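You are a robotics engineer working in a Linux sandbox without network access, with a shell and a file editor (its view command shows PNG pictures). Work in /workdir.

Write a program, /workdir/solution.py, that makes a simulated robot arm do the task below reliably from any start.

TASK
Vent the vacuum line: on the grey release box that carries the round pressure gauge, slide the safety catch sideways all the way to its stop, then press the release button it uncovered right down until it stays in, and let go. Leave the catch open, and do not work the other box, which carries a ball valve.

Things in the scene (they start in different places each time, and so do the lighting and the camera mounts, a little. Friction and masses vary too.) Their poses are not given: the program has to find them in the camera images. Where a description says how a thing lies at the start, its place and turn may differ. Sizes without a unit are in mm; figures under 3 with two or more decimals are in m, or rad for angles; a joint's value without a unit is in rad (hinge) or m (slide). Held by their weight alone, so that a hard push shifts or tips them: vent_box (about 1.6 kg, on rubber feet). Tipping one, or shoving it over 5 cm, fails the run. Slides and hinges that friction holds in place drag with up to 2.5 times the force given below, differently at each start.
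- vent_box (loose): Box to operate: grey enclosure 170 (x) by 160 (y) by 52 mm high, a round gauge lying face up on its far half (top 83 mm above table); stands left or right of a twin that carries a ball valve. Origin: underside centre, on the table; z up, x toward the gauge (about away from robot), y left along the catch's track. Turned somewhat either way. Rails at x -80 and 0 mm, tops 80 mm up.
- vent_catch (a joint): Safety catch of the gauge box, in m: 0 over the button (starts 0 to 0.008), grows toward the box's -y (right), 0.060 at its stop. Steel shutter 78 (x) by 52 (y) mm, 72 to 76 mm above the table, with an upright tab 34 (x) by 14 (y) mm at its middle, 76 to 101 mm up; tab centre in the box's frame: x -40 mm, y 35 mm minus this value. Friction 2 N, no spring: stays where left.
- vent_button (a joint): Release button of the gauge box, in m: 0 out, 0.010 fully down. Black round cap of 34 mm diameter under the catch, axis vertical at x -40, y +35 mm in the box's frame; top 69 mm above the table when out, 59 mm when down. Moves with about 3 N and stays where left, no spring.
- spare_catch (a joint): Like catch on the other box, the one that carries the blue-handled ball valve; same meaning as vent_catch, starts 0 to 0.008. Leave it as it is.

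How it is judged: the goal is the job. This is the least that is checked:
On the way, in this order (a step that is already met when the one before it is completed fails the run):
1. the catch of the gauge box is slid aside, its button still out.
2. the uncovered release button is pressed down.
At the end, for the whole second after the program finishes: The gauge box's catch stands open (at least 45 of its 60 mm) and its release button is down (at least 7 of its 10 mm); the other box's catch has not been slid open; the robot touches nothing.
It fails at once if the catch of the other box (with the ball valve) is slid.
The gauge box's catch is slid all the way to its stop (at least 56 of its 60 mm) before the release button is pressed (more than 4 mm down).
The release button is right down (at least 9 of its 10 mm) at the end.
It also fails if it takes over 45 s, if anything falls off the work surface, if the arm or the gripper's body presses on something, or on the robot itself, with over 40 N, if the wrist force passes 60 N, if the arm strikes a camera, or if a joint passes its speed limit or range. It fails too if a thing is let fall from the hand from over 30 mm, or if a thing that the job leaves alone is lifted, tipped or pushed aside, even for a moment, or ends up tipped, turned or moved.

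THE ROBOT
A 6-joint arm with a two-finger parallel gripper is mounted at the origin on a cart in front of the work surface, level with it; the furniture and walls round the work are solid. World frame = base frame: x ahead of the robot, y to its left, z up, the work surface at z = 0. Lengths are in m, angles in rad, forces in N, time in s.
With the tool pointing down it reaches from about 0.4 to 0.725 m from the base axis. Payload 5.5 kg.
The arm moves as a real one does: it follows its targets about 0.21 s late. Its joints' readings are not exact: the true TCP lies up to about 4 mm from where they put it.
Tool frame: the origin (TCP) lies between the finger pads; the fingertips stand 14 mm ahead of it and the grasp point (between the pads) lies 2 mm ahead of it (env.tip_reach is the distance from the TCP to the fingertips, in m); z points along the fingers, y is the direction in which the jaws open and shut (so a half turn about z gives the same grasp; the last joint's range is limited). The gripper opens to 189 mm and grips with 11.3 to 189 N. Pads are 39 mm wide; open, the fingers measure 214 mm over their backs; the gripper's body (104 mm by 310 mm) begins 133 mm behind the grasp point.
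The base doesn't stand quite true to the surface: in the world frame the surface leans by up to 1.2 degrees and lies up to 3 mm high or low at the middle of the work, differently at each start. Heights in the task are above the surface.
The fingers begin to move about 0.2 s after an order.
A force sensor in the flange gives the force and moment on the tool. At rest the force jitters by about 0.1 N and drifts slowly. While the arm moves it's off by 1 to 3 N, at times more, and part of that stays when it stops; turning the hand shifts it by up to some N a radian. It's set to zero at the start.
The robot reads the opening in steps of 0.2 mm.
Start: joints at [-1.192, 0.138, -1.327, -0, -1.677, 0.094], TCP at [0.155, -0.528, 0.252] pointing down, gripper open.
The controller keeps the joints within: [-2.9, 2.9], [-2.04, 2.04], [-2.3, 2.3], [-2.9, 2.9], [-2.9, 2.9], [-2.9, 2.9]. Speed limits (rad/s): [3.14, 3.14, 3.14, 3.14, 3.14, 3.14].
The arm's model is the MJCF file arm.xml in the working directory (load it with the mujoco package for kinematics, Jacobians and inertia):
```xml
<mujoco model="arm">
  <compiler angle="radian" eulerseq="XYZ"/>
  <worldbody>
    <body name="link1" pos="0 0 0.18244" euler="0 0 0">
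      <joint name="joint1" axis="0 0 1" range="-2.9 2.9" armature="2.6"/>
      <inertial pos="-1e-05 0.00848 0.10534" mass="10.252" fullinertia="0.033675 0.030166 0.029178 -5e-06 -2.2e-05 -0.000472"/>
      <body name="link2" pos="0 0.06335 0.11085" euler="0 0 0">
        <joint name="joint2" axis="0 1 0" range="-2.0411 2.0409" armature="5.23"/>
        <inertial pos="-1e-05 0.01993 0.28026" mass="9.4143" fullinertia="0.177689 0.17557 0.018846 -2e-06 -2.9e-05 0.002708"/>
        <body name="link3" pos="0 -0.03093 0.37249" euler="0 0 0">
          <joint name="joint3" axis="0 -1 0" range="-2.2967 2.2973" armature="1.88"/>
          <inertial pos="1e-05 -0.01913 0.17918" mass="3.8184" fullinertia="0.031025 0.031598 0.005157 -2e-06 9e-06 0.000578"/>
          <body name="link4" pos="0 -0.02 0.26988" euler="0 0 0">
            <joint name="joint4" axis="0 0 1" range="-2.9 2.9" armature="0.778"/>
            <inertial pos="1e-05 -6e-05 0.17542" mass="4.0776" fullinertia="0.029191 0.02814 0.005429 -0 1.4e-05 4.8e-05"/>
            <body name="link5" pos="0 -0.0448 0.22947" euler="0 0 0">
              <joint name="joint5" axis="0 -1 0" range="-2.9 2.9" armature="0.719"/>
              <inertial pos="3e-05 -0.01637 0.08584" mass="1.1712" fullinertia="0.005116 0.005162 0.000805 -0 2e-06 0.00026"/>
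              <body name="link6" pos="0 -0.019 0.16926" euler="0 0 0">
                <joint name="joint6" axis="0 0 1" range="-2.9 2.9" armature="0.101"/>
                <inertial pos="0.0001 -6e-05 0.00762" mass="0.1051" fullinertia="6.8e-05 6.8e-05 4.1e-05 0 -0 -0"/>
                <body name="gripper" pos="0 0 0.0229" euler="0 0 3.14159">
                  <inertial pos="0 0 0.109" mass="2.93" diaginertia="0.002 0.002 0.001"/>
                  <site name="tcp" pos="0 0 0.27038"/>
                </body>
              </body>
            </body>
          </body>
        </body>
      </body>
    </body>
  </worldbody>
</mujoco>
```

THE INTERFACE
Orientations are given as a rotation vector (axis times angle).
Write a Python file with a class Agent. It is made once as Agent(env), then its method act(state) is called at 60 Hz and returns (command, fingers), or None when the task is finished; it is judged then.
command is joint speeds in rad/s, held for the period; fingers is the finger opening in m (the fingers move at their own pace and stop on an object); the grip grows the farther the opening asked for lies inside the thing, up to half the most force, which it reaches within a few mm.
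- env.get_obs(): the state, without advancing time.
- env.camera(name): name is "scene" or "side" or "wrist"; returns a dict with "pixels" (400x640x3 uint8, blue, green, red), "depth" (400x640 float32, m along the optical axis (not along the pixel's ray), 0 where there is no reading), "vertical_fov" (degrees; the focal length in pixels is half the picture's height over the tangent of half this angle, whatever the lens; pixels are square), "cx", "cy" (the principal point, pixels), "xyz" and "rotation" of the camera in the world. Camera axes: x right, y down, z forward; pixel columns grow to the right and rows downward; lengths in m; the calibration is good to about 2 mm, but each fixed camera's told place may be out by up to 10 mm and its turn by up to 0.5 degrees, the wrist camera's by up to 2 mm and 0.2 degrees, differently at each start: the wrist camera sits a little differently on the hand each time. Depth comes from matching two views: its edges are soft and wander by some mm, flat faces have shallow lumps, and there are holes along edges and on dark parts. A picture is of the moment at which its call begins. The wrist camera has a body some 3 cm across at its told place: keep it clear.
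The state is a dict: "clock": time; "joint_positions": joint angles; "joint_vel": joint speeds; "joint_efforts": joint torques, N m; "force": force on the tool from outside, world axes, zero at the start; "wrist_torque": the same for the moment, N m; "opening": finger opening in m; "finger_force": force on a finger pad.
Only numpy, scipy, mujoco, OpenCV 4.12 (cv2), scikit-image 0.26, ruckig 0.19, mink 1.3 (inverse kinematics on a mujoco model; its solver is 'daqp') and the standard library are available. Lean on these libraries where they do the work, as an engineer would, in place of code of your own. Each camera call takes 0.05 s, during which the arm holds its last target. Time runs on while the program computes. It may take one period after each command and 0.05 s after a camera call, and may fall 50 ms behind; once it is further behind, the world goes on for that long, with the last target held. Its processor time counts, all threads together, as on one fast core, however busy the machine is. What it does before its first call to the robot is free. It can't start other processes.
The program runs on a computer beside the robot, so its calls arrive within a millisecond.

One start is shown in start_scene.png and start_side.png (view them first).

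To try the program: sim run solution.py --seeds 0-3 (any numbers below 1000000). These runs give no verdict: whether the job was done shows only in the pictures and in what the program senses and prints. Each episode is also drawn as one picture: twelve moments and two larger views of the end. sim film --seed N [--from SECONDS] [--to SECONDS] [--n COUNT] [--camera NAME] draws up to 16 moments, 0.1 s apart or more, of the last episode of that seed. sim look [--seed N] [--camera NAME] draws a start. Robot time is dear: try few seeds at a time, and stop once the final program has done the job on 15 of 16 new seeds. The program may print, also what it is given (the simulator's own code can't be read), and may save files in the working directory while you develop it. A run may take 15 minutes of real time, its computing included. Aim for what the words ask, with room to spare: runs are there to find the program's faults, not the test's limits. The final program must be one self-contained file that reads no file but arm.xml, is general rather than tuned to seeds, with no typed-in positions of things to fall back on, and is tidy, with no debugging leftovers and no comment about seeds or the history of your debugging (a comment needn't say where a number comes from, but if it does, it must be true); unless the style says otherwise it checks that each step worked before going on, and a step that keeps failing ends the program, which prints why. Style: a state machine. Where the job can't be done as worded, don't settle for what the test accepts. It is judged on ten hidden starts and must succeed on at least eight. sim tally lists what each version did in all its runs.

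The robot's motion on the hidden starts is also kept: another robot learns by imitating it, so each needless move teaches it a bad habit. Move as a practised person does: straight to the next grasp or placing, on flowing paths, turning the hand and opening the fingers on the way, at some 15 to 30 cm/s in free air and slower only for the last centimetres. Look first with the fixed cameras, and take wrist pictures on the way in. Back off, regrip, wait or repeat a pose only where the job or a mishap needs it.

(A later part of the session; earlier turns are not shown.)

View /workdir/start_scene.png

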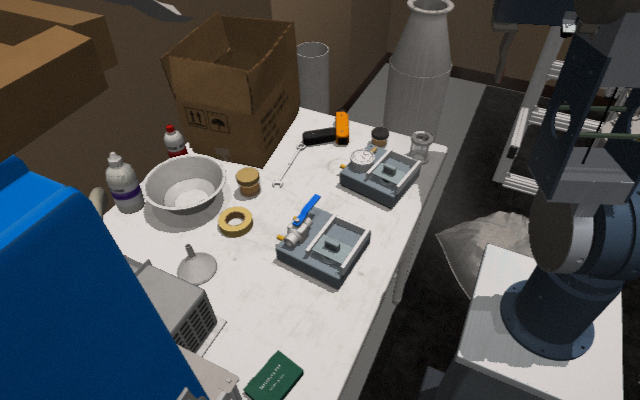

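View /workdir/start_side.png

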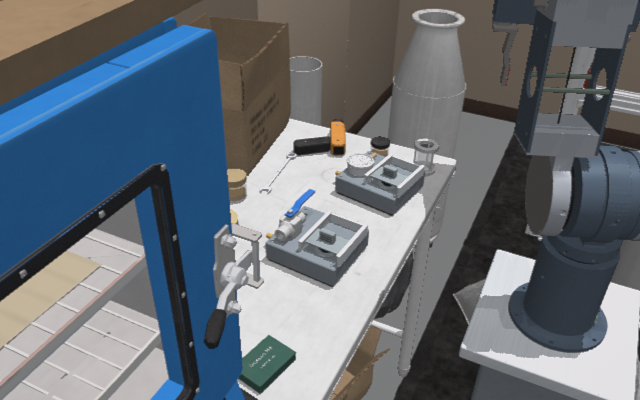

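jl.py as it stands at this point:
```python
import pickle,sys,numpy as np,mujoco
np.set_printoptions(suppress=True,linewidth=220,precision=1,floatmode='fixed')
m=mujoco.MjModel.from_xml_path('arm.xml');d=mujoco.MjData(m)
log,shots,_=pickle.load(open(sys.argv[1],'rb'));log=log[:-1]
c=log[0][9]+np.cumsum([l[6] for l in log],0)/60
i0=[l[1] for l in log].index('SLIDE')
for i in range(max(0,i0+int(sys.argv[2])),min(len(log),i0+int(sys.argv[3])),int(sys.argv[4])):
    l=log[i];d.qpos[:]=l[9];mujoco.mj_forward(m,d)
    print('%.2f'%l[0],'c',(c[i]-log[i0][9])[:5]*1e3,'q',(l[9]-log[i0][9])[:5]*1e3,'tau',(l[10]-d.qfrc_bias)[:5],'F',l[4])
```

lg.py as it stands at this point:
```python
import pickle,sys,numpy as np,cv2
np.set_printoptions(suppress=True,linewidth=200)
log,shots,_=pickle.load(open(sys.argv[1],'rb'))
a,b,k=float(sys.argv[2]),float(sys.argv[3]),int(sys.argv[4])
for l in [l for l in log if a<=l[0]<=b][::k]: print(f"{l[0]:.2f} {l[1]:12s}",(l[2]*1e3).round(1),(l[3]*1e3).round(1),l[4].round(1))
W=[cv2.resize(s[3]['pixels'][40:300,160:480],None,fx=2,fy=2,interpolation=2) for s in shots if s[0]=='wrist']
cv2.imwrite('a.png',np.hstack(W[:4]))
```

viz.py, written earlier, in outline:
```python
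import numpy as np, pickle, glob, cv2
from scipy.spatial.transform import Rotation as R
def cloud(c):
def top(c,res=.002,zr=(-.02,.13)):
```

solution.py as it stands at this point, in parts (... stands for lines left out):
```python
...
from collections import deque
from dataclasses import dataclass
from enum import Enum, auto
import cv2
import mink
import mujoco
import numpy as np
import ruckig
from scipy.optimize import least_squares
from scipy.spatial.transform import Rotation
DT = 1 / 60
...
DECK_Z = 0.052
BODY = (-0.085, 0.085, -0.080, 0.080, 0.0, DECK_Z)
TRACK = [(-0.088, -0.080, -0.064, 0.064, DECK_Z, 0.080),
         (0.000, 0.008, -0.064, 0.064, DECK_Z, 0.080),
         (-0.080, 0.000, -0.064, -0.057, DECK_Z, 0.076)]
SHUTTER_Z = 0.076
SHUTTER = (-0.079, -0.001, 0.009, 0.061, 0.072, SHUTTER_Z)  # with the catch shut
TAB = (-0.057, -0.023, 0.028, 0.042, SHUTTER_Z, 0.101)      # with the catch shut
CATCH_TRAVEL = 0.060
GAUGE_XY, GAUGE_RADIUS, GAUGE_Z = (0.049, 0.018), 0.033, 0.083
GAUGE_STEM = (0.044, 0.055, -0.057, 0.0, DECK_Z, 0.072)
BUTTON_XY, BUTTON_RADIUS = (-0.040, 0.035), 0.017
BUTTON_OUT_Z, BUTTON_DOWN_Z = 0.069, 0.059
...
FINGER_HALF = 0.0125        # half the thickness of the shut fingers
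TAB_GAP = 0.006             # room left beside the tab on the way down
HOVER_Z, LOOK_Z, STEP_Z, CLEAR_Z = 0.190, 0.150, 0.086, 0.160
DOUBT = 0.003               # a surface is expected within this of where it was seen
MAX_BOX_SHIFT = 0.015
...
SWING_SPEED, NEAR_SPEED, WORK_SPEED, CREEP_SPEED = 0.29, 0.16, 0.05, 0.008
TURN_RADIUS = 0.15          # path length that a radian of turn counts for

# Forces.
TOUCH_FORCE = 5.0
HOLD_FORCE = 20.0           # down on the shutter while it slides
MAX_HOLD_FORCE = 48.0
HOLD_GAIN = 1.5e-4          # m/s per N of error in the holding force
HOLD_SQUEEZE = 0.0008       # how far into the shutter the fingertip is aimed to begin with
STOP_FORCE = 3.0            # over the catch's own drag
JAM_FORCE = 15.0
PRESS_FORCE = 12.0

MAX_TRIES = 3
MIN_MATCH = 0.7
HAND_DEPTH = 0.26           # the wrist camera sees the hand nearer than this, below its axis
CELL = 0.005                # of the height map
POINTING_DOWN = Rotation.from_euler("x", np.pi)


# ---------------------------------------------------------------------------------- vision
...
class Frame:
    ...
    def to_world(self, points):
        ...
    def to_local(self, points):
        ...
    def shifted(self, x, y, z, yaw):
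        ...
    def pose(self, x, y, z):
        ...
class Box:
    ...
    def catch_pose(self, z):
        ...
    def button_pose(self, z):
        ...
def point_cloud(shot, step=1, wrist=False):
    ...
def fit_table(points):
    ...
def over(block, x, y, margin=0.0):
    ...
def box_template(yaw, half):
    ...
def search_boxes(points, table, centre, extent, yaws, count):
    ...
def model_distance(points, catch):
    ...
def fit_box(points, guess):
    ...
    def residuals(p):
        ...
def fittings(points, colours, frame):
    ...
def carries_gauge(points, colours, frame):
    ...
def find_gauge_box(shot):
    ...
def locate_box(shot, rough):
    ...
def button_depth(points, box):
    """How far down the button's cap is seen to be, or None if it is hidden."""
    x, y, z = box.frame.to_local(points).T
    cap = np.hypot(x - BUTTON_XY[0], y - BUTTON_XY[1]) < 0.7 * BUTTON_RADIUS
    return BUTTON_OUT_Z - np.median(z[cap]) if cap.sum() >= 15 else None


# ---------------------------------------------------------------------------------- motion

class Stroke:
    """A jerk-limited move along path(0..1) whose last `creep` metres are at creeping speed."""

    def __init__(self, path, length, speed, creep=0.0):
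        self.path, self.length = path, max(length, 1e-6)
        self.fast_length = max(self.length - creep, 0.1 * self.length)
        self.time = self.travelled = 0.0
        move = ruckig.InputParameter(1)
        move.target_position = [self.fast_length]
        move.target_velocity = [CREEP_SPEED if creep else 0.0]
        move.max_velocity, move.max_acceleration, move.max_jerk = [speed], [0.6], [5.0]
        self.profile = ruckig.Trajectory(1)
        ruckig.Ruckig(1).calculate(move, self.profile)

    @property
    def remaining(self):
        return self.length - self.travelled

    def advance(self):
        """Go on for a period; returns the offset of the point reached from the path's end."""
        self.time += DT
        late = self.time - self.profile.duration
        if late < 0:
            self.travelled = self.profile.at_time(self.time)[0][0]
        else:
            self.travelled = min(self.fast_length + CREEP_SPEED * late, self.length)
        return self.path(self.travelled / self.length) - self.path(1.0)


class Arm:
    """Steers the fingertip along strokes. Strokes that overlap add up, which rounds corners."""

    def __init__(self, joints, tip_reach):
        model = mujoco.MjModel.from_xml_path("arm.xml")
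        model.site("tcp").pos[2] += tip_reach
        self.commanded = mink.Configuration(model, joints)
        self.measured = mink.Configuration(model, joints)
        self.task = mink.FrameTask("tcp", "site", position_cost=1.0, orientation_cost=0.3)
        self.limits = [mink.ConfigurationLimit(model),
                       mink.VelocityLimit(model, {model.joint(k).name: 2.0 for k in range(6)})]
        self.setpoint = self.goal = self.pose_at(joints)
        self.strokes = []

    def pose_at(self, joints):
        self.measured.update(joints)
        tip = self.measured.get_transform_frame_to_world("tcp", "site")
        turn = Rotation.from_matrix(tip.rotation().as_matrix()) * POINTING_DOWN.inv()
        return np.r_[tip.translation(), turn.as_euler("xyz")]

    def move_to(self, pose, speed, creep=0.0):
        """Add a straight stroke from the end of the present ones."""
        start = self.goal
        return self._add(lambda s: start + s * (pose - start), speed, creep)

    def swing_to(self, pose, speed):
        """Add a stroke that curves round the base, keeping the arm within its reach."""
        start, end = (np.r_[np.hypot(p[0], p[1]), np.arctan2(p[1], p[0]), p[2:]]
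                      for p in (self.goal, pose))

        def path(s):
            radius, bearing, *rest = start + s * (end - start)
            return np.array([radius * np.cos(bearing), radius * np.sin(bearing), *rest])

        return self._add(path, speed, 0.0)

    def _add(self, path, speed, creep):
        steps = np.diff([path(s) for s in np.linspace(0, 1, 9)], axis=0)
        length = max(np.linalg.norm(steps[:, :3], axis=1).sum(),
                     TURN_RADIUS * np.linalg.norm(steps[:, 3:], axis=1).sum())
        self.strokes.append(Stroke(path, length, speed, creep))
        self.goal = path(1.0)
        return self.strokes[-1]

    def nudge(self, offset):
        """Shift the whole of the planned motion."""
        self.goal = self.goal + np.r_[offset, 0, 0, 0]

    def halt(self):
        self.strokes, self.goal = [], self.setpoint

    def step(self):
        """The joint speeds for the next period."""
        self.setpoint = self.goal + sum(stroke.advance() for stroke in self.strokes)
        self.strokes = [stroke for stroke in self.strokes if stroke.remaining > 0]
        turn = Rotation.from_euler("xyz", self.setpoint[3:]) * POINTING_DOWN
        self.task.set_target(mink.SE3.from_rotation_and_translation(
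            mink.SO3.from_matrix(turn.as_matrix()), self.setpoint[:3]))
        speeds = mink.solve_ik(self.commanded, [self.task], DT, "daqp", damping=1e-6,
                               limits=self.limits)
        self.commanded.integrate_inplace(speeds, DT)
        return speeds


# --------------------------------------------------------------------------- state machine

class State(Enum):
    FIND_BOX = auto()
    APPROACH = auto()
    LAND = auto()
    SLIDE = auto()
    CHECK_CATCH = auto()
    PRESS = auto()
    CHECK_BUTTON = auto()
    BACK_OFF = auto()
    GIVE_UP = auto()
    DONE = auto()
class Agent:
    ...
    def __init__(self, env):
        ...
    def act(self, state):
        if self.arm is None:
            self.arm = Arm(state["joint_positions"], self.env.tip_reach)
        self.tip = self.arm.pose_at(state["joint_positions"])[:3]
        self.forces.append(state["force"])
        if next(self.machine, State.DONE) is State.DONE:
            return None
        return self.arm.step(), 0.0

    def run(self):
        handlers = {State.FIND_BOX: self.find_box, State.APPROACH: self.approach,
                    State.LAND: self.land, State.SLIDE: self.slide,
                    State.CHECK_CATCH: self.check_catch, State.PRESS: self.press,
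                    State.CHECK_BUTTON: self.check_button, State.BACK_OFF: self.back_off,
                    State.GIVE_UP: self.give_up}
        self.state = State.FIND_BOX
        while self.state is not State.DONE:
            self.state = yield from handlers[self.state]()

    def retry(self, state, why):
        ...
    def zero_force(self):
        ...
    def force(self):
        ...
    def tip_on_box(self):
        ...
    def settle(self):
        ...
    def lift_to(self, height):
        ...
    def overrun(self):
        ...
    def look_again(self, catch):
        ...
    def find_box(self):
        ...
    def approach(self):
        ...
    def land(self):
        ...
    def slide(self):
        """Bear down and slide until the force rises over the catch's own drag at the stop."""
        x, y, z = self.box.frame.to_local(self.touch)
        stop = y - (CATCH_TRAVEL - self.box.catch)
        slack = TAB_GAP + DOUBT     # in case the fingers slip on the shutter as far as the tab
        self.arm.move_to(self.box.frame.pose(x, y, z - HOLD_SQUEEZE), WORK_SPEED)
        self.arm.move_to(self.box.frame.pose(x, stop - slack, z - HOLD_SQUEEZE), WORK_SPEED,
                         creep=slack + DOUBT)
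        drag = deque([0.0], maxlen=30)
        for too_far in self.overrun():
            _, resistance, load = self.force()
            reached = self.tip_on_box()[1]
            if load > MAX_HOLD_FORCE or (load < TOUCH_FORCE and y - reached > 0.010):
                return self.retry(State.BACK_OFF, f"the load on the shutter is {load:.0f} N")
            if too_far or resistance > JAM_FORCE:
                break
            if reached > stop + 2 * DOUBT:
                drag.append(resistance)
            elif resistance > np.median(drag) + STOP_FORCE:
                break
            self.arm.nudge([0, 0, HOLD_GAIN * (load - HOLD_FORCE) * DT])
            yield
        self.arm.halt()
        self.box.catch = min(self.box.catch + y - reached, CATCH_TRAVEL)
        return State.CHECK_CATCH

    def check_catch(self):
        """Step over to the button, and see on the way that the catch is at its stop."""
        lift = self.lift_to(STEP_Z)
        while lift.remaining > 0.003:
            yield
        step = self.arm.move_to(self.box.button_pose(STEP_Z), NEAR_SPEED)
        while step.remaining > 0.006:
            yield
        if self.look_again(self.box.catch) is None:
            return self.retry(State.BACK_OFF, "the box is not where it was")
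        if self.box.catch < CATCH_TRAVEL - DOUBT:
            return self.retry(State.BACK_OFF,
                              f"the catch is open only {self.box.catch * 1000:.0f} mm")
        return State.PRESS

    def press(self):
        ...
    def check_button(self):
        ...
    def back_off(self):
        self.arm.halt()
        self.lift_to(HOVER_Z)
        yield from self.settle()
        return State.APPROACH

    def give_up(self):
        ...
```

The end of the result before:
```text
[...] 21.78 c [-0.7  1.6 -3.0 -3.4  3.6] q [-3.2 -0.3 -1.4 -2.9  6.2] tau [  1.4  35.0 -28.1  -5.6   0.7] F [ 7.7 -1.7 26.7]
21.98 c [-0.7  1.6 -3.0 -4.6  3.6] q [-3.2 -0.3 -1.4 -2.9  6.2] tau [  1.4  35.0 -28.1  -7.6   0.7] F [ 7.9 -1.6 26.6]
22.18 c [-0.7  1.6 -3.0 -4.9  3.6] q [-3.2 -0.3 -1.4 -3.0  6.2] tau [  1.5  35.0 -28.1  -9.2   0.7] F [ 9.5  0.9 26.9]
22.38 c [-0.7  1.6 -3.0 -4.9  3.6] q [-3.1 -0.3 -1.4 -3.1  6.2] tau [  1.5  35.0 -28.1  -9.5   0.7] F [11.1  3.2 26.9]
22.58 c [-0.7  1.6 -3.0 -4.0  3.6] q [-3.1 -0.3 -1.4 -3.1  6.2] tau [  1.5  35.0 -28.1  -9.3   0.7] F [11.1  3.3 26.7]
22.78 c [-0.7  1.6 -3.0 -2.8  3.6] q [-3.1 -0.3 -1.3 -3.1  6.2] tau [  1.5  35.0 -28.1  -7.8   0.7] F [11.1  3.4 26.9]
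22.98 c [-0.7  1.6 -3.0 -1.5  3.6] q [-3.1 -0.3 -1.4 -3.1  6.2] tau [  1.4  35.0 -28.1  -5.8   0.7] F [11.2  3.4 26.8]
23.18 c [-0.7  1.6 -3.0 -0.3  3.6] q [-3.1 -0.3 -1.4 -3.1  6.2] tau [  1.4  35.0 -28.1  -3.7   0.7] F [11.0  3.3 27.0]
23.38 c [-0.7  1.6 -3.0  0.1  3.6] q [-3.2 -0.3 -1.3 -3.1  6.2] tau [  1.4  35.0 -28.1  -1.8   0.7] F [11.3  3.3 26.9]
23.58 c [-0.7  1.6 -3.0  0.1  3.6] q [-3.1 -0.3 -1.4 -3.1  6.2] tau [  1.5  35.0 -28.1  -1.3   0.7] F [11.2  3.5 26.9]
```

```bash
cd /workdir; python - <<'E'
s=open('solution.py').read()
def rep(a,b):
    global s
    assert s.count(a)==1,a
    s=s.replace(a,b)
rep('''HOLD_SQUEEZE = 0.0008       # how far into the shutter the fingertip is aimed to begin with
''','')
rep('''MAX_TRIES = 3
''','''# The joint servos, as measured on this arm. The last joint needs no help against friction.
JOINT_FRICTION = np.array([11.0, 23.0, 23.0, 6.0, 3.8, 0.0])        # N m
SERVO_STIFFNESS = np.array([4600, 8400, 4400, 1650, 1400, np.inf])  # N m/rad

MAX_TRIES = 3
''')
rep('''        self.setpoint = self.goal = self.pose_at(joints)
        self.strokes = []

    def pose_at(self, joints):
        self.measured.update(joints)
        tip =''','''        self.setpoint = self.goal = self.measured_pose()
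        self.strokes = []
        self.torques = deque(maxlen=10)     # recent joint torques, less gravity's share
        self.free_torque = None             # the same just before contact, while bearing down
        self.lead = np.zeros(6)             # added to the joint targets against friction

    def sense(self, state):
        self.measured.update(state["joint_positions"])
        mujoco.mj_forward(self.measured.model, self.measured.data)
        self.torques.append(state["joint_efforts"] - self.measured.data.qfrc_bias)

    def measured_pose(self):
        tip =''')
rep('''    def step(self):
''','''    def offset_friction(self, on):
        """Switch on, at the moment of contact, a lead of each joint's target over its friction.

        Without it a joint that reverses in contact sticks while the others go on, which drives
        the fingertip millimetres into the surface.
        """
        self.free_torque = np.mean(list(self.torques)[:5], axis=0) if on else None

    def _lead_speeds(self, speeds):
        if self.free_torque is None:
            change = -self.lead / 0.12
        else:
            needed = JOINT_FRICTION * np.tanh(speeds / 0.003) - self.free_torque
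            change = (0.9 * needed / SERVO_STIFFNESS - self.lead) / 0.05
        self.lead += change * DT
        return change

    def step(self):
''')
rep('''        return speeds

''','''        return speeds + self._lead_speeds(speeds)

''')
rep('''        self.tip = self.arm.pose_at(state["joint_positions"])[:3]
''','''        self.arm.sense(state)
        self.tip = self.arm.measured_pose()[:3]
''')
rep('''        x, y, z = self.box.frame.to_local(self.touch)
        stop =''','''        self.arm.offset_friction(True)
        x, y, z = self.box.frame.to_local(self.arm.goal[:3])
        stop =''')
rep('''        self.arm.move_to(self.box.frame.pose(x, y, z - HOLD_SQUEEZE), WORK_SPEED)
        self.arm.move_to(self.box.frame.pose(x, stop - slack, z - HOLD_SQUEEZE), WORK_SPEED,
                         creep=slack + DOUBT)
''','''        self.arm.move_to(self.box.frame.pose(x, stop - slack, z), WORK_SPEED, creep=slack + DOUBT)
''')
rep('''        step = self.arm.move_to(self.box.button_pose(STEP_Z), NEAR_SPEED)
''','''        self.arm.offset_friction(False)
        step = self.arm.move_to(self.box.button_pose(STEP_Z), NEAR_SPEED)
''')
rep('''        self.lift_to(HOVER_Z)
        yield from self.settle()
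''','''        self.arm.offset_friction(False)
        self.lift_to(HOVER_Z)
        yield from self.settle()
''')
open('solution.py','w').write(s)
E
cat > summ.py <<'E'
import pickle,sys,numpy as np,mujoco,re
np.set_printoptions(suppress=True,linewidth=200,precision=1)
M=mujoco.MjModel.from_xml_path('arm.xml');d=mujoco.MjData(M)
for blk in open('out.txt').read().split('\nseed '):
    f=re.search(r'data/r.*pkl',blk)
    if not f: continue
    sd=re.search(r'(\d+):',blk)[1]
    log,shots,_=pickle.load(open(f[0],'rb'))
    G=lambda n,k:np.array([l[k] for l in log if l[1]==n])
    B=[np.array(x.split(),float) for x in re.findall(r'(?:SLIDE|DONE) box \[(.*?)\]',blk)]
    try:
        F,T=G('SLIDE',4),G('SLIDE',2);m=(T[:,1]<T[0,1]-.008)&(T[:,1]>T[-1,1]+.008)
        C=G('CHECK_CATCH',4);P=G('PRESS',4);K=G('CHECK_BUTTON',4)
        tq=[]
        for l in log[:300]:
            d.qpos[:]=l[9];mujoco.mj_forward(M,d);tq.append(np.where(abs(l[11])>.02,abs(l[10]-d.qfrc_bias),np.nan))
        print(sd,'T %.1f touch %.1f slid %.1f drag %.1f(+%.1f) stopF %.1f load %.0f..%.0f Fx %.0f| btn %.1f peak %.0f depth %.1f | box moved %.1f mm %.1f deg'%(log[-1][0],T[0,2]*1e3,(T[0,1]-T[-1,1])*1e3,np.median(F[m,1]),F[m,1].max()-np.median(F[m,1]),C[:12,1].max(),F[m,2].min(),F[:,2].max(),abs(F[:,0]).max(),np.median(P[-25:,2]),K[:,2].max(),(T[0,2]-G('CHECK_BUTTON',2)[:,2].min())*1e3,np.linalg.norm((B[-1]-B[0])[:2]),(B[-1]-B[0])[5]*.0573),np.nanmedian(tq,0)[:5],re.findall(r'open ([\d.]+) mm, button down ([\d.]+)',blk),re.findall(r'.*(?:trying again|Giving up).*',blk),re.search(r"wrist_N': ([\d.]+)",blk)[1],f[0])
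    except Exception as e: print(sd,'ERR',e,blk)
E
cat > go.sh <<'E'
cat solution.py wrap.txt > dev.py; sim run dev.py --seeds $1 > out.txt; python -W ignore summ.py
E
sh go.sh 0-3
```

```text
0 T 10.5 touch 76.5 slid 53.5 drag 5.3(+0.6) stopF 8.9 load 19..21 Fx 11| btn 4.3 peak 28 depth 17.1 | box moved 1.6 mm 0.4 deg [12.4 24.7 23.6  6.8  3.8] [('60.0', '9.8')] [] 28.48 data/r3822174092.pkl
1 T 9.1 touch 76.4 slid 59.5 drag 4.2(+0.5) stopF 14.9 load 22..40 Fx 10| btn 5.8 peak 28 depth 17.1 | box moved 0.4 mm -0.0 deg [11.6 24.6 24.5  6.6  3.9] [('60.4', '10.0')] [] 36.75 data/r3821352923.pkl
2 T 10.4 touch 76.6 slid 54.8 drag 5.1(+0.6) stopF 9.6 load 18..34 Fx 11| btn 3.4 peak 26 depth 16.8 | box moved 0.4 mm -0.0 deg [12.3 24.1 24.   6.6  3.7] [('60.3', '9.5')] [] 32.75 data/r3822517481.pkl
3 T 9.2 touch 76.5 slid 58.8 drag 2.6(+0.8) stopF 14.8 load 19..38 Fx 9| btn 5.4 peak 27 depth 17.2 | box moved 0.7 mm 0.1 deg [12.2 25.3 24.6  6.1  3.7] [('60.6', '9.7')] [] 34.64 data/r3821172565.pkl
```

```bash
cd /workdir; python jl.py data/r3821352923.pkl -12 110 4; echo; python jl.py data/r3822517481.pkl -12 130 4; python lg.py data/r3822517481.pkl 6.8 10 4
```

View /workdir/pics/film_19_2.png

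```text
3.58 c [-0.7  0.7 -0.8  0.1  0.6] q [ 1.1 -1.0  2.6 -0.0 -3.5] tau [-11.2  23.7 -22.9  -6.4   3.9] F [0.2 0.3 0.8]
3.65 c [-0.7  1.0 -1.6  0.1  1.7] q [ 0.7 -0.6  1.6 -0.0 -2.1] tau [-10.8  23.7 -23.0  -6.5   4.0] F [0.3 0.1 0.8]
3.72 c [-0.7  1.4 -2.4  0.1  2.8] q [ 0.3 -0.2  0.7 -0.0 -0.9] tau [-10.7  23.7 -23.0  -6.5   4.0] F [-0.0  0.0  0.8]
3.78 c [-0.1  1.2 -2.6  1.2  3.6] q [0.0 0.0 0.0 0.0 0.0] tau [-12.2  26.7 -25.7  -6.5   4.8] F [0.6 2.6 5.8]
3.85 c [-1.4  2.4  5.1  2.8  3.3] q [-0.1 -0.0 -0.2 -0.0  0.5] tau [-11.5  29.3 -27.8  -6.2   5.5] F [-0.5  4.3 14.5]
3.92 c [-5.0  6.7 10.7  2.2  3.6] q [-0.2  0.0 -0.2 -0.1  0.7] tau [-11.3  33.0 -18.5  -4.8   6.3] F [-2.9  4.5 17.0]
3.98 c [-10.2  13.0  17.2   1.7   3.6] q [-0.7  0.5 -0.2 -0.1  1.2] tau [-12.6  36.6  -0.8  -3.9   5.8] F [-2.2  4.7 24.3]
4.05 c [-15.4  19.5  24.0   1.5   0.7] q [-2.4  2.0  0.9 -0.1  2.1] tau [-13.1  43.2   6.5  -3.6   5.5] F [-1.3  5.3 40.4]
4.12 c [-20.7  26.0  30.7   1.4  -0.2] q [-5.4  5.6  4.6 -0.1  2.1] tau [-12.6  39.9   9.4  -3.7   4.8] F [-2.4  5.1 35.2]
4.18 c [-25.9  32.5  37.4   1.3  -0.3] q [-9.5 10.6  9.6 -0.1  2.1] tau [-11.8  38.0  11.3  -3.9   3.4] F [-3.7  4.6 32.6]
4.25 c [-31.0  39.0  44.1   1.2  -0.4] q [-14.1  16.3  15.3  -0.1   2.0] tau [-11.2  36.8  12.7  -4.1   2.3] F [-4.8  3.9 30.2]
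4.32 c [-36.1  45.6  50.9   1.1  -0.5] q [-19.1  22.4  21.3  -0.1   2.0] tau [-10.9  36.0  13.7  -4.3   1.5] F [-5.1  4.5 29.0]
4.38 c [-41.1  52.2  57.7   1.0  -0.7] q [-24.1  28.8  27.7  -0.1   2.0] tau [-10.6  35.4  14.5  -4.5   1.1] F [-6.1  4.7 28.3]
4.45 c [-46.1  58.8  64.5   0.9  -1.0] q [-29.3  35.2  34.1  -0.1   2.0] tau [-10.3  35.1  15.3  -4.7   0.7] F [-7.0  4.0 27.3]
4.52 c [-51.1  65.4  71.4   0.8  -1.3] q [-34.4  41.8  40.7  -0.1   2.0] tau [-9.9 34.8 15.9 -4.8  0.3] F [-7.4  4.1 27.1]
4.58 c [-56.0  72.1  78.4   0.7  -1.7] q [-39.5  48.4  47.3  -0.2   2.0] tau [-9.9 34.6 16.6 -4.2 -0.1] F [-7.7  4.5 26.7]
4.65 c [-60.8  78.7  85.3   0.6  -1.9] q [-44.4  55.0  54.0  -0.6   2.0] tau [-10.2  33.9  16.9  -4.2  -0.5] F [-6.4  3.7 24.5]
4.72 c [-65.6  85.4  92.3   0.5  -2.2] q [-49.4  61.6  60.8  -0.8   1.9] tau [-10.0  33.7  17.0  -4.1  -0.4] F [-6.9  3.9 23.5]
4.78 c [-70.4  92.2  99.3   0.4  -2.5] q [-54.3  68.4  67.6  -0.8   1.5] tau [-10.3  33.5  17.4  -4.3  -0.4] F [-5.7  4.4 22.9]
4.85 c [-75.1  98.9 106.4   0.3  -2.9] q [-59.1  75.0  74.5  -0.8   1.2] tau [-10.3  33.4  17.6  -4.5  -0.4] F [-5.8  4.3 22.7]
4.92 c [-79.8 105.7 113.5   0.2  -3.3] q [-64.0  81.7  81.4  -0.8   0.9] tau [-10.2  33.3  17.8  -4.7  -0.4] F [-6.5  4.1 22.2]
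4.98 c [-83.6 111.3 119.5   0.4  -3.5] q [-68.7  88.5  88.4  -0.8   0.5] tau [-10.1  33.3  18.0  -4.8  -0.3] F [-7.3  3.4 21.9]
5.05 c [-85.3 113.8 122.2   1.0  -3.1] q [-73.4  95.1  95.3  -0.8   0.1] tau [-9.7 32.6 17.9 -4.9 -0.2] F [-7.0  4.0 22.2]
5.12 c [-86.1 114.9 123.4   1.3  -2.7] q [-77.7 101.2 101.7  -0.8  -0.2] tau [-8.9 31.5 17.5 -4.6 -0.2] F [-7.0  4.3 22.0]
5.18 c [-86.8 116.0 124.6   1.3  -2.9] q [-81.0 105.9 106.6  -0.8  -0.3] tau [-8.5 31.4 17.5 -4.2  0.1] F [-7.7  3.9 22.9]
5.25 c [-87.5 117.1 125.8   1.3  -3.0] q [-83.3 109.2 110.1  -0.8  -0.4] tau [-8.5 31.8 17.8 -3.8  0.3] F [-8.1  4.5 22.2]
5.32 c [-88.3 118.1 127.0   1.3  -3.0] q [-85.0 111.5 112.5  -0.8  -0.5] tau [-8.5 32.1 18.1 -3.5  0.4] F [-8.9  4.2 22.3]
5.38 c [-89.0 119.2 128.1   1.3  -3.1] q [-86.2 113.3 114.4  -0.8  -0.6] tau [-8.6 32.3 18.3 -3.4  0.5] F [-9.2  4.1 22.1]
5.45 c [-89.7 120.3 129.3   1.3  -3.2] q [-87.3 114.8 116.0  -0.8  -0.7] tau [-8.6 32.3 18.5 -3.3  0.5] F [-9.3  3.9 21.8]
5.52 c [-90.5 121.4 130.5   1.3  -3.3] q [-88.1 116.1 117.4  -0.8  -0.7] tau [-8.6 32.3 18.7 -3.3  0.6] F [-9.5  4.0 21.8]
5.58 c [-91.2 122.5 131.7   1.3  -3.4] q [-88.9 117.3 118.6  -0.8  -0.8] tau [-8.6 32.3 18.8 -3.3  0.6] F [-9.3  4.2 21.8]

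5.02 c [-0.1  0.7 -0.8  0.6  0.5] q [ 0.5 -1.0  2.5  0.7 -3.5] tau [-12.0  23.2 -23.3  -7.0   3.7] F [-0.4  0.6 -0.1]
5.08 c [-0.1  1.0 -1.5  0.6  1.6] q [ 0.2 -0.6  1.6 -0.0 -2.2] tau [-11.2  23.4 -23.5  -6.4   3.7] F [-0.2  0.1  0.3]
5.15 c [-0.1  1.4 -2.2  0.6  2.6] q [ 0.1 -0.3  0.7 -0.0 -1.0] tau [-11.4  23.3 -23.4  -6.3   3.7] F [-0.3  0.0  0.4]
5.22 c [ 0.6  1.1 -2.5  1.7  3.5] q [0.0 0.0 0.0 0.0 0.0] tau [-11.9  26.4 -26.0  -6.1   4.3] F [-1.5  0.8  5.0]
5.28 c [-0.6 -2.8 -3.5  3.6  3.3] q [-0.0 -0.0 -0.2  0.0  0.3] tau [-11.2  28.5 -28.2  -5.8   5.4] F [-3.9  0.5 14.5]
5.35 c [-4.1 -6.4 -6.5  4.1  3.7] q [-0.0 -0.0 -0.4  0.0  0.6] tau [-12.0  15.0 -30.0  -4.3   6.1] F [-5.7  0.5 19.9]
5.42 c [ -9.2 -10.6 -10.8   4.2   3.7] q [-0.1 -0.1 -0.7  0.1  0.9] tau [-16.0  -7.1 -34.1  -2.8   6.0] F [-7.7  2.6 27.4]
5.48 c [-14.5 -14.9 -15.2   4.3   2.6] q [-1.4 -1.1 -1.8  0.1  1.1] tau [-17.7  -9.7 -35.1  -1.6   6.5] F [-10.5   5.6  33.0]
5.55 c [-19.9 -19.1 -19.5   4.3   2.8] q [-4.2 -3.6 -4.5  0.1  1.4] tau [-17.2 -10.6 -33.9  -0.8   6.1] F [-10.3   5.5  29.7]
5.62 c [-25.3 -23.2 -23.7   4.3   3.3] q [-8.1 -6.9 -8.0  0.1  1.6] tau [-16.5 -11.7 -33.0  -0.4   5.7] F [-8.9  5.8 26.7]
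5.68 c [-30.7 -27.3 -28.0   4.3   3.8] q [-12.7 -10.6 -11.9   0.1   1.7] tau [-16.1 -12.6 -32.3  -0.1   5.4] F [-7.2  5.2 23.6]
5.75 c [-36.2 -31.3 -32.2   4.3   4.1] q [-17.7 -14.4 -16.1   0.1   1.9] tau [-15.9 -13.2 -31.7   0.0   5.4] F [-6.8  4.7 22.6]
5.82 c [-41.7 -35.3 -36.4   4.3   4.3] q [-22.9 -18.3 -20.3   0.1   2.2] tau [-15.9 -13.7 -31.2   0.1   5.5] F [-7.4  5.3 21.8]
5.88 c [-47.2 -39.2 -40.5   4.4   4.5] q [-28.2 -22.3 -24.6   0.1   2.4] tau [-15.9 -14.0 -30.8   0.2   5.6] F [-7.5  4.3 20.9]
5.95 c [-52.8 -43.0 -44.6   4.4   4.7] q [-33.6 -26.3 -28.9   0.1   2.6] tau [-15.9 -14.3 -30.5   0.2   5.7] F [-8.3  4.9 20.1]
6.02 c [-58.4 -46.9 -48.6   4.4   4.9] q [-39.1 -30.2 -33.1   0.1   2.7] tau [-15.9 -14.5 -30.3   0.3   5.8] F [-8.1  5.3 19.7]
6.08 c [-64.0 -50.6 -52.6   4.4   5.0] q [-44.6 -34.1 -37.2   0.1   2.9] tau [-15.9 -14.7 -30.1   0.3   5.8] F [-8.8  5.4 20.0]
6.15 c [-69.7 -54.3 -56.5   4.4   5.1] q [-50.2 -38.0 -41.4   0.1   3.1] tau [-15.9 -14.8 -29.9   0.3   5.9] F [-8.2  5.5 19.3]
6.22 c [-75.4 -58.0 -60.4   4.4   5.2] q [-55.8 -41.8 -45.4   0.1   3.2] tau [-15.8 -15.0 -29.8   0.3   5.9] F [-7.8  5.5 19.0]
6.28 c [-80.8 -61.4 -63.9   4.4   5.3] q [-61.4 -45.5 -49.5   0.1   3.4] tau [-15.8 -15.1 -29.7   0.3   5.9] F [-7.6  4.4 18.7]
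6.35 c [-83.9 -63.3 -66.0   4.3   5.0] q [-67.0 -49.3 -53.4   0.1   3.5] tau [-15.6 -15.0 -29.5   0.3   5.9] F [-7.8  5.3 18.6]
6.42 c [-85.0 -64.0 -66.7   4.3   4.7] q [-72.4 -52.8 -57.1   0.1   3.5] tau [-14.8 -14.5 -29.2   0.3   5.9] F [-8.1  4.8 18.2]
6.48 c [-85.9 -64.6 -67.3   4.3   4.6] q [-76.9 -55.6 -60.1   0.1   3.6] tau [-14.3 -14.3 -29.1   0.3   5.7] F [-7.6  4.9 18.3]
6.55 c [-86.9 -65.1 -68.0   4.3   4.8] q [-80.2 -57.6 -62.2   0.1   3.6] tau [-14.4 -14.5 -29.2   0.2   5.5] F [-6.7  4.3 17.7]
6.62 c [-87.8 -65.7 -68.6   4.3   4.9] q [-82.4 -59.0 -63.7   0.1   3.6] tau [-14.6 -14.7 -29.3   0.2   5.4] F [-6.8  4.3 17.5]
6.68 c [-88.7 -66.3 -69.2   4.3   5.0] q [-84.1 -60.0 -64.8   0.1   3.7] tau [-14.7 -14.7 -29.5   0.2   5.3] F [-6.9  4.8 17.5]
6.75 c [-89.6 -66.8 -69.8   4.3   5.0] q [-85.4 -60.9 -65.7   0.1   3.7] tau [-14.8 -14.7 -29.6   0.2   5.4] F [-6.1  5.3 17.8]
6.82 c [-90.6 -67.4 -70.5   4.3   5.0] q [-86.5 -61.6 -66.5   0.1   3.7] tau [-14.9 -14.6 -29.7   0.2   5.4] F [-5.9  5.2 18.2]
6.88 c [-91.5 -67.9 -71.1   4.3   4.9] q [-87.6 -62.2 -67.2   0.1   3.8] tau [-14.9 -14.5 -29.8   0.2   5.4] F [-6.0  5.1 19.0]
6.95 c [-92.4 -68.5 -71.7   4.3   4.8] q [-88.5 -62.8 -67.8   0.1   3.8] tau [-14.9 -14.5 -29.9   0.2   5.4] F [-6.3  5.2 19.0]
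7.02 c [-93.4 -69.0 -72.3   4.3   4.8] q [-89.5 -63.4 -68.4   0.1   3.8] tau [-14.9 -14.5 -29.9   0.2   5.3] F [-6.1  5.2 19.2]
7.08 c [-94.3 -69.6 -72.8   4.3   4.9] q [-90.4 -64.0 -69.0   0.1   3.9] tau [-15.8 -14.4 -30.4   0.2   4.9] F [-6.6  6.3 19.1]
7.15 c [-93.0 -68.9 -67.3   4.3   3.1] q [-91.1 -64.5 -69.5   0.2   4.4] tau [-17.3 -14.7 -30.5   0.2   4.2] F [-6.5  9.3 18.0]
7.22 c [-92.7 -70.4 -62.5   4.2  -0.4] q [-91.8 -64.9 -69.8   0.1   4.6] tau [-16.1 -15.7 -26.3   0.2   3.7] F [-6.0  8.8 15.9]
7.28 c [-92.8 -72.4 -57.6   4.1  -6.8] q [-92.0 -65.0 -69.8   0.1   4.6] tau [-15.9 -18.5 -11.8   0.1   1.8] F [-5.9  7.9 12.4]
7.35 c [-92.9 -74.6 -52.3   4.1 -14.2] q [-92.2 -65.3 -69.9   0.0   4.6] tau [-12.5 -23.5   5.6   0.1  -2.2] F [-3.8  3.2  4.5]
6.80 SLIDE        [-39.9   2.4  76.1] [-40.    0.3  74.5] [-5.9  5.2 18. ]
6.87 SLIDE        [-39.9   1.8  76.1] [-40.   -0.2  74.4] [-6.1  5.1 19. ]
6.93 SLIDE        [-40.    1.2  76. ] [-40.   -0.7  74.4] [-6.3  5.2 19.1]
7.00 SLIDE        [-40.    0.6  76. ] [-40.   -1.3  74.4] [-6.2  5.2 19. ]
7.07 SLIDE        [-40.    0.1  76. ] [-40.   -1.8  74.4] [-6.3  5.  19. ]
7.13 CHECK_CATCH  [-39.8  -0.2  76.1] [-40.   -2.1  74.4] [-7.2  9.5 18.1]
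7.20 CHECK_CATCH  [-39.7  -0.5  76.1] [-40.   -2.1  75.2] [-6.1  9.2 16.8]
7.27 CHECK_CATCH  [-39.6  -0.7  76.1] [-40.   -2.1  77.9] [-5.8  8.1 13.3]
7.33 CHECK_CATCH  [-39.5  -0.8  76.2] [-40.   -2.1  81.5] [-4.6  4.6  7. ]
7.40 CHECK_CATCH  [-39.5  -1.   76.6] [-40.   -2.   84.6] [-0.   1.2 -0.1]
7.47 CHECK_CATCH  [-40.3  -1.6  78.7] [-40.   -1.2  85.9] [-1.1 -0.1 -1.2]
7.53 CHECK_CATCH  [-40.   -1.6  82. ] [-40.    1.7  86. ] [-0.3 -0.   0.4]
7.60 CHECK_CATCH  [-39.5  -1.2  84.4] [-40.    7.3  86. ] [-0.5  0.1  1.4]
7.67 CHECK_CATCH  [-38.9  -0.7  86.1] [-40.   14.6  86. ] [-0.3 -1.4 -0.3]
7.73 CHECK_CATCH  [-38.2   2.2  87.8] [-40.   22.3  86. ] [-0.3 -1.7  0.3]
7.80 CHECK_CATCH  [-38.    7.1  88.3] [-40.   28.9  86. ] [-1.1 -1.1  0.6]
7.92 PRESS        [-38.3  17.4  88.3] [-39.8  32.5  86.4] [-0.1  0.4  0. ]
7.98 PRESS        [-38.6  22.7  87.9] [-39.8  34.2  85.2] [0.2 0.8 0.2]
8.05 PRESS        [-38.9  26.9  87.5] [-39.8  34.5  82.3] [0.3 0.9 0.3]
8.12 PRESS        [-39.5  29.8  86.7] [-39.8  34.5  79. ] [0.3 0.5 0.8]
8.18 PRESS        [-40.6  31.1  85.1] [-39.9  34.6  75.6] [-0.3 -1.  -0.5]
8.25 PRESS        [-39.9  32.8  83.6] [-39.9  34.7  72.3] [-0.8 -0.5 -0.7]
8.32 PRESS        [-37.9  34.7  82.3] [-39.9  34.7  69. ] [ 0.2  0.3 -0.3]
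8.38 PRESS        [-36.3  36.1  80.5] [-39.9  34.8  65.8] [1.4 0.7 1.5]
8.45 PRESS        [-36.5  36.2  76.9] [-39.9  34.8  63.7] [ 0.8 -0.4 -0.1]
8.52 PRESS        [-37.3  35.9  72.9] [-39.9  34.8  63. ] [ 0.2 -0.8 -0.7]
8.58 PRESS        [-37.9  35.6  69.5] [-39.9  34.8  62.5] [ 0.1 -0.  -0.7]
8.65 PRESS        [-38.   35.6  67.3] [-40.   34.9  61.9] [ 1.9 -0.   3. ]
8.72 PRESS        [-38.   35.6  65.8] [-40.   34.9  61.4] [3.3 1.  3.2]
8.78 PRESS        [-38.4  35.4  64.5] [-40.   34.9  60.9] [2.8 1.1 2.9]
8.85 PRESS        [-38.8  35.2  63.5] [-40.   34.9  60.3] [2.8 1.  3.7]
8.92 PRESS        [-39.   35.1  62.6] [-40.   34.9  59.8] [2.9 1.4 3.4]
8.98 PRESS        [-39.3  35.1  61.8] [-40.   34.9  59.3] [ 3.5 -0.2  3.2]
9.05 PRESS        [-39.4  35.1  61.2] [-40.   34.9  58.7] [ 3.2 -0.1  3.4]
9.12 PRESS        [-39.5  35.1  60.5] [-40.   34.9  58.2] [3.4 0.5 3.7]
9.18 PRESS        [-39.5  35.1  60. ] [-40.   34.9  57.7] [3.2 0.  5. ]
9.25 CHECK_BUTTON [-39.5  35.1  59.9] [-40.   34.9  57.7] [ 0.3 -0.5 16.2]
9.32 CHECK_BUTTON [-39.4  35.1  59.8] [-40.   34.9  58.9] [-1.8 -1.2 23.1]
9.38 CHECK_BUTTON [-39.4  35.1  59.8] [-40.   34.9  62.5] [-2.9 -1.3 25.9]
9.45 CHECK_BUTTON [-39.4  35.1  59.8] [-40.   34.9  68.7] [-2.9 -1.2 25.8]
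9.52 CHECK_BUTTON [-39.5  35.1  59.8] [-40.   34.9  77.6] [-1.7 -0.6 25.3]
9.58 CHECK_BUTTON [-40.4  34.5  60.1] [-40.   34.9  87.9] [7.6 4.  8.1]
9.65 CHECK_BUTTON [-44.1  32.2  62.9] [-40.   34.9  98.6] [-1.5 -1.9 -4.7]
9.72 CHECK_BUTTON [-44.3  32.2  70.9] [-40.   34.9 109.3] [-0.2 -1.2 -3.2]
9.78 CHECK_BUTTON [-42.9  33.1  81.7] [-40.   34.9 119.9] [-0.4 -0.9 -2.1]
9.85 CHECK_BUTTON [-41.7  33.9  93.1] [-40.   34.9 130.6] [-0.  -0.4 -1.9]
9.92 CHECK_BUTTON [-41.   34.5 104.4] [-40.   34.9 140.9] [-0.3 -0.6 -1. ]
9.98 CHECK_BUTTON [-40.8  34.7 115. ] [-40.   34.9 149.5] [-0.5 -0.7 -0.3]
```

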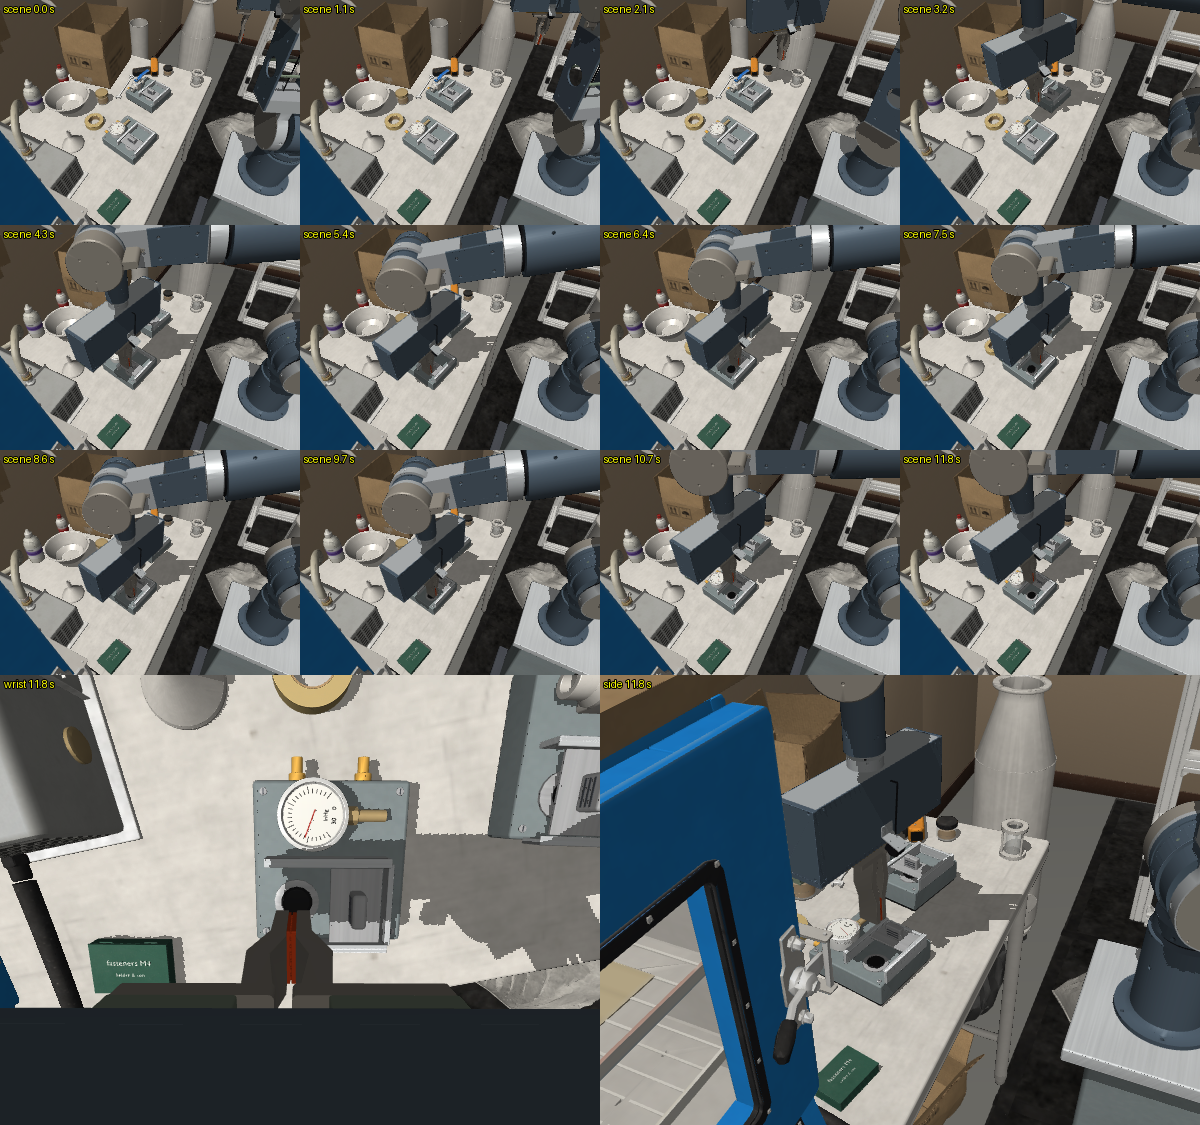

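```bash
cd /workdir; cat > chk.py <<'E'
import pickle,glob,re,numpy as np,cv2
import solution as S
from viz import cloud
from scipy.spatial.transform import Rotation as R
for f in re.findall(r'data/r.*pkl',open('out.txt').read()):
    log,shots,(rv,o)=pickle.load(open(f,'rb'));fr=S.Frame(R.from_rotvec(rv),o)
    P,_=S.point_cloud(shots[-1][3],wrist=True);x,y,z=fr.to_local(P).T;r=np.hypot(x+.04,y-.035)
    ring=(r>.027)&(r<.04)&(y>.012)&(x<-.012)&(x>-.07);cap=r<.012
    # clearance of the gripper body from anything tall in the scene picture
    Q,m=cloud(shots[0][3]);Q=Q[m];Q=Q[(Q[:,2]>.13)&(Q[:,0]>.3)&(Q[:,2]<.6)];L=fr.to_local(Q)
    dd=np.linalg.norm(np.maximum(abs(L-[-.04,.03,.36])-[.052,.19,.156],0),axis=1)
    print(o.round(3),'yaw %.0f'%np.degrees(rv[2]),cap.sum(),'abs %.2f rel %.2f'%(69-np.median(z[cap])*1e3,17-1e3*(np.median(z[cap])-np.median(z[ring]))),'clear %.3f'%np.sort(dd)[10],Q[np.argsort(dd)[10]].round(2))
k=(Q[:,1]>.25)&(Q[:,1]<.42)&(Q[:,0]>.6)&(Q[:,0]<.8);print(np.percentile(Q[k],[2,50,98],axis=0))
E
python chk.py
```

```text
[ 0.583 -0.008  0.001] yaw -48 185 abs 9.81 rel 9.99 clear 0.103 [0.73 0.3  0.53]
[ 0.484 -0.233 -0.002] yaw 22 196 abs 9.96 rel 10.17 clear 0.169 [ 0.3  -0.45  0.42]
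[ 0.531  0.097 -0.001] yaw -12 197 abs 9.55 rel 9.93 clear 0.065 [0.61 0.33 0.15]
[ 0.539 -0.194 -0.005] yaw 16 169 abs 9.77 rel 10.01 clear 0.206 [ 0.3  -0.46  0.4 ]
[[0.60909333 0.31781816 0.13522695]
 [0.68428472 0.36066537 0.15377142]
 [0.7893965  0.41380781 0.31216825]]
```

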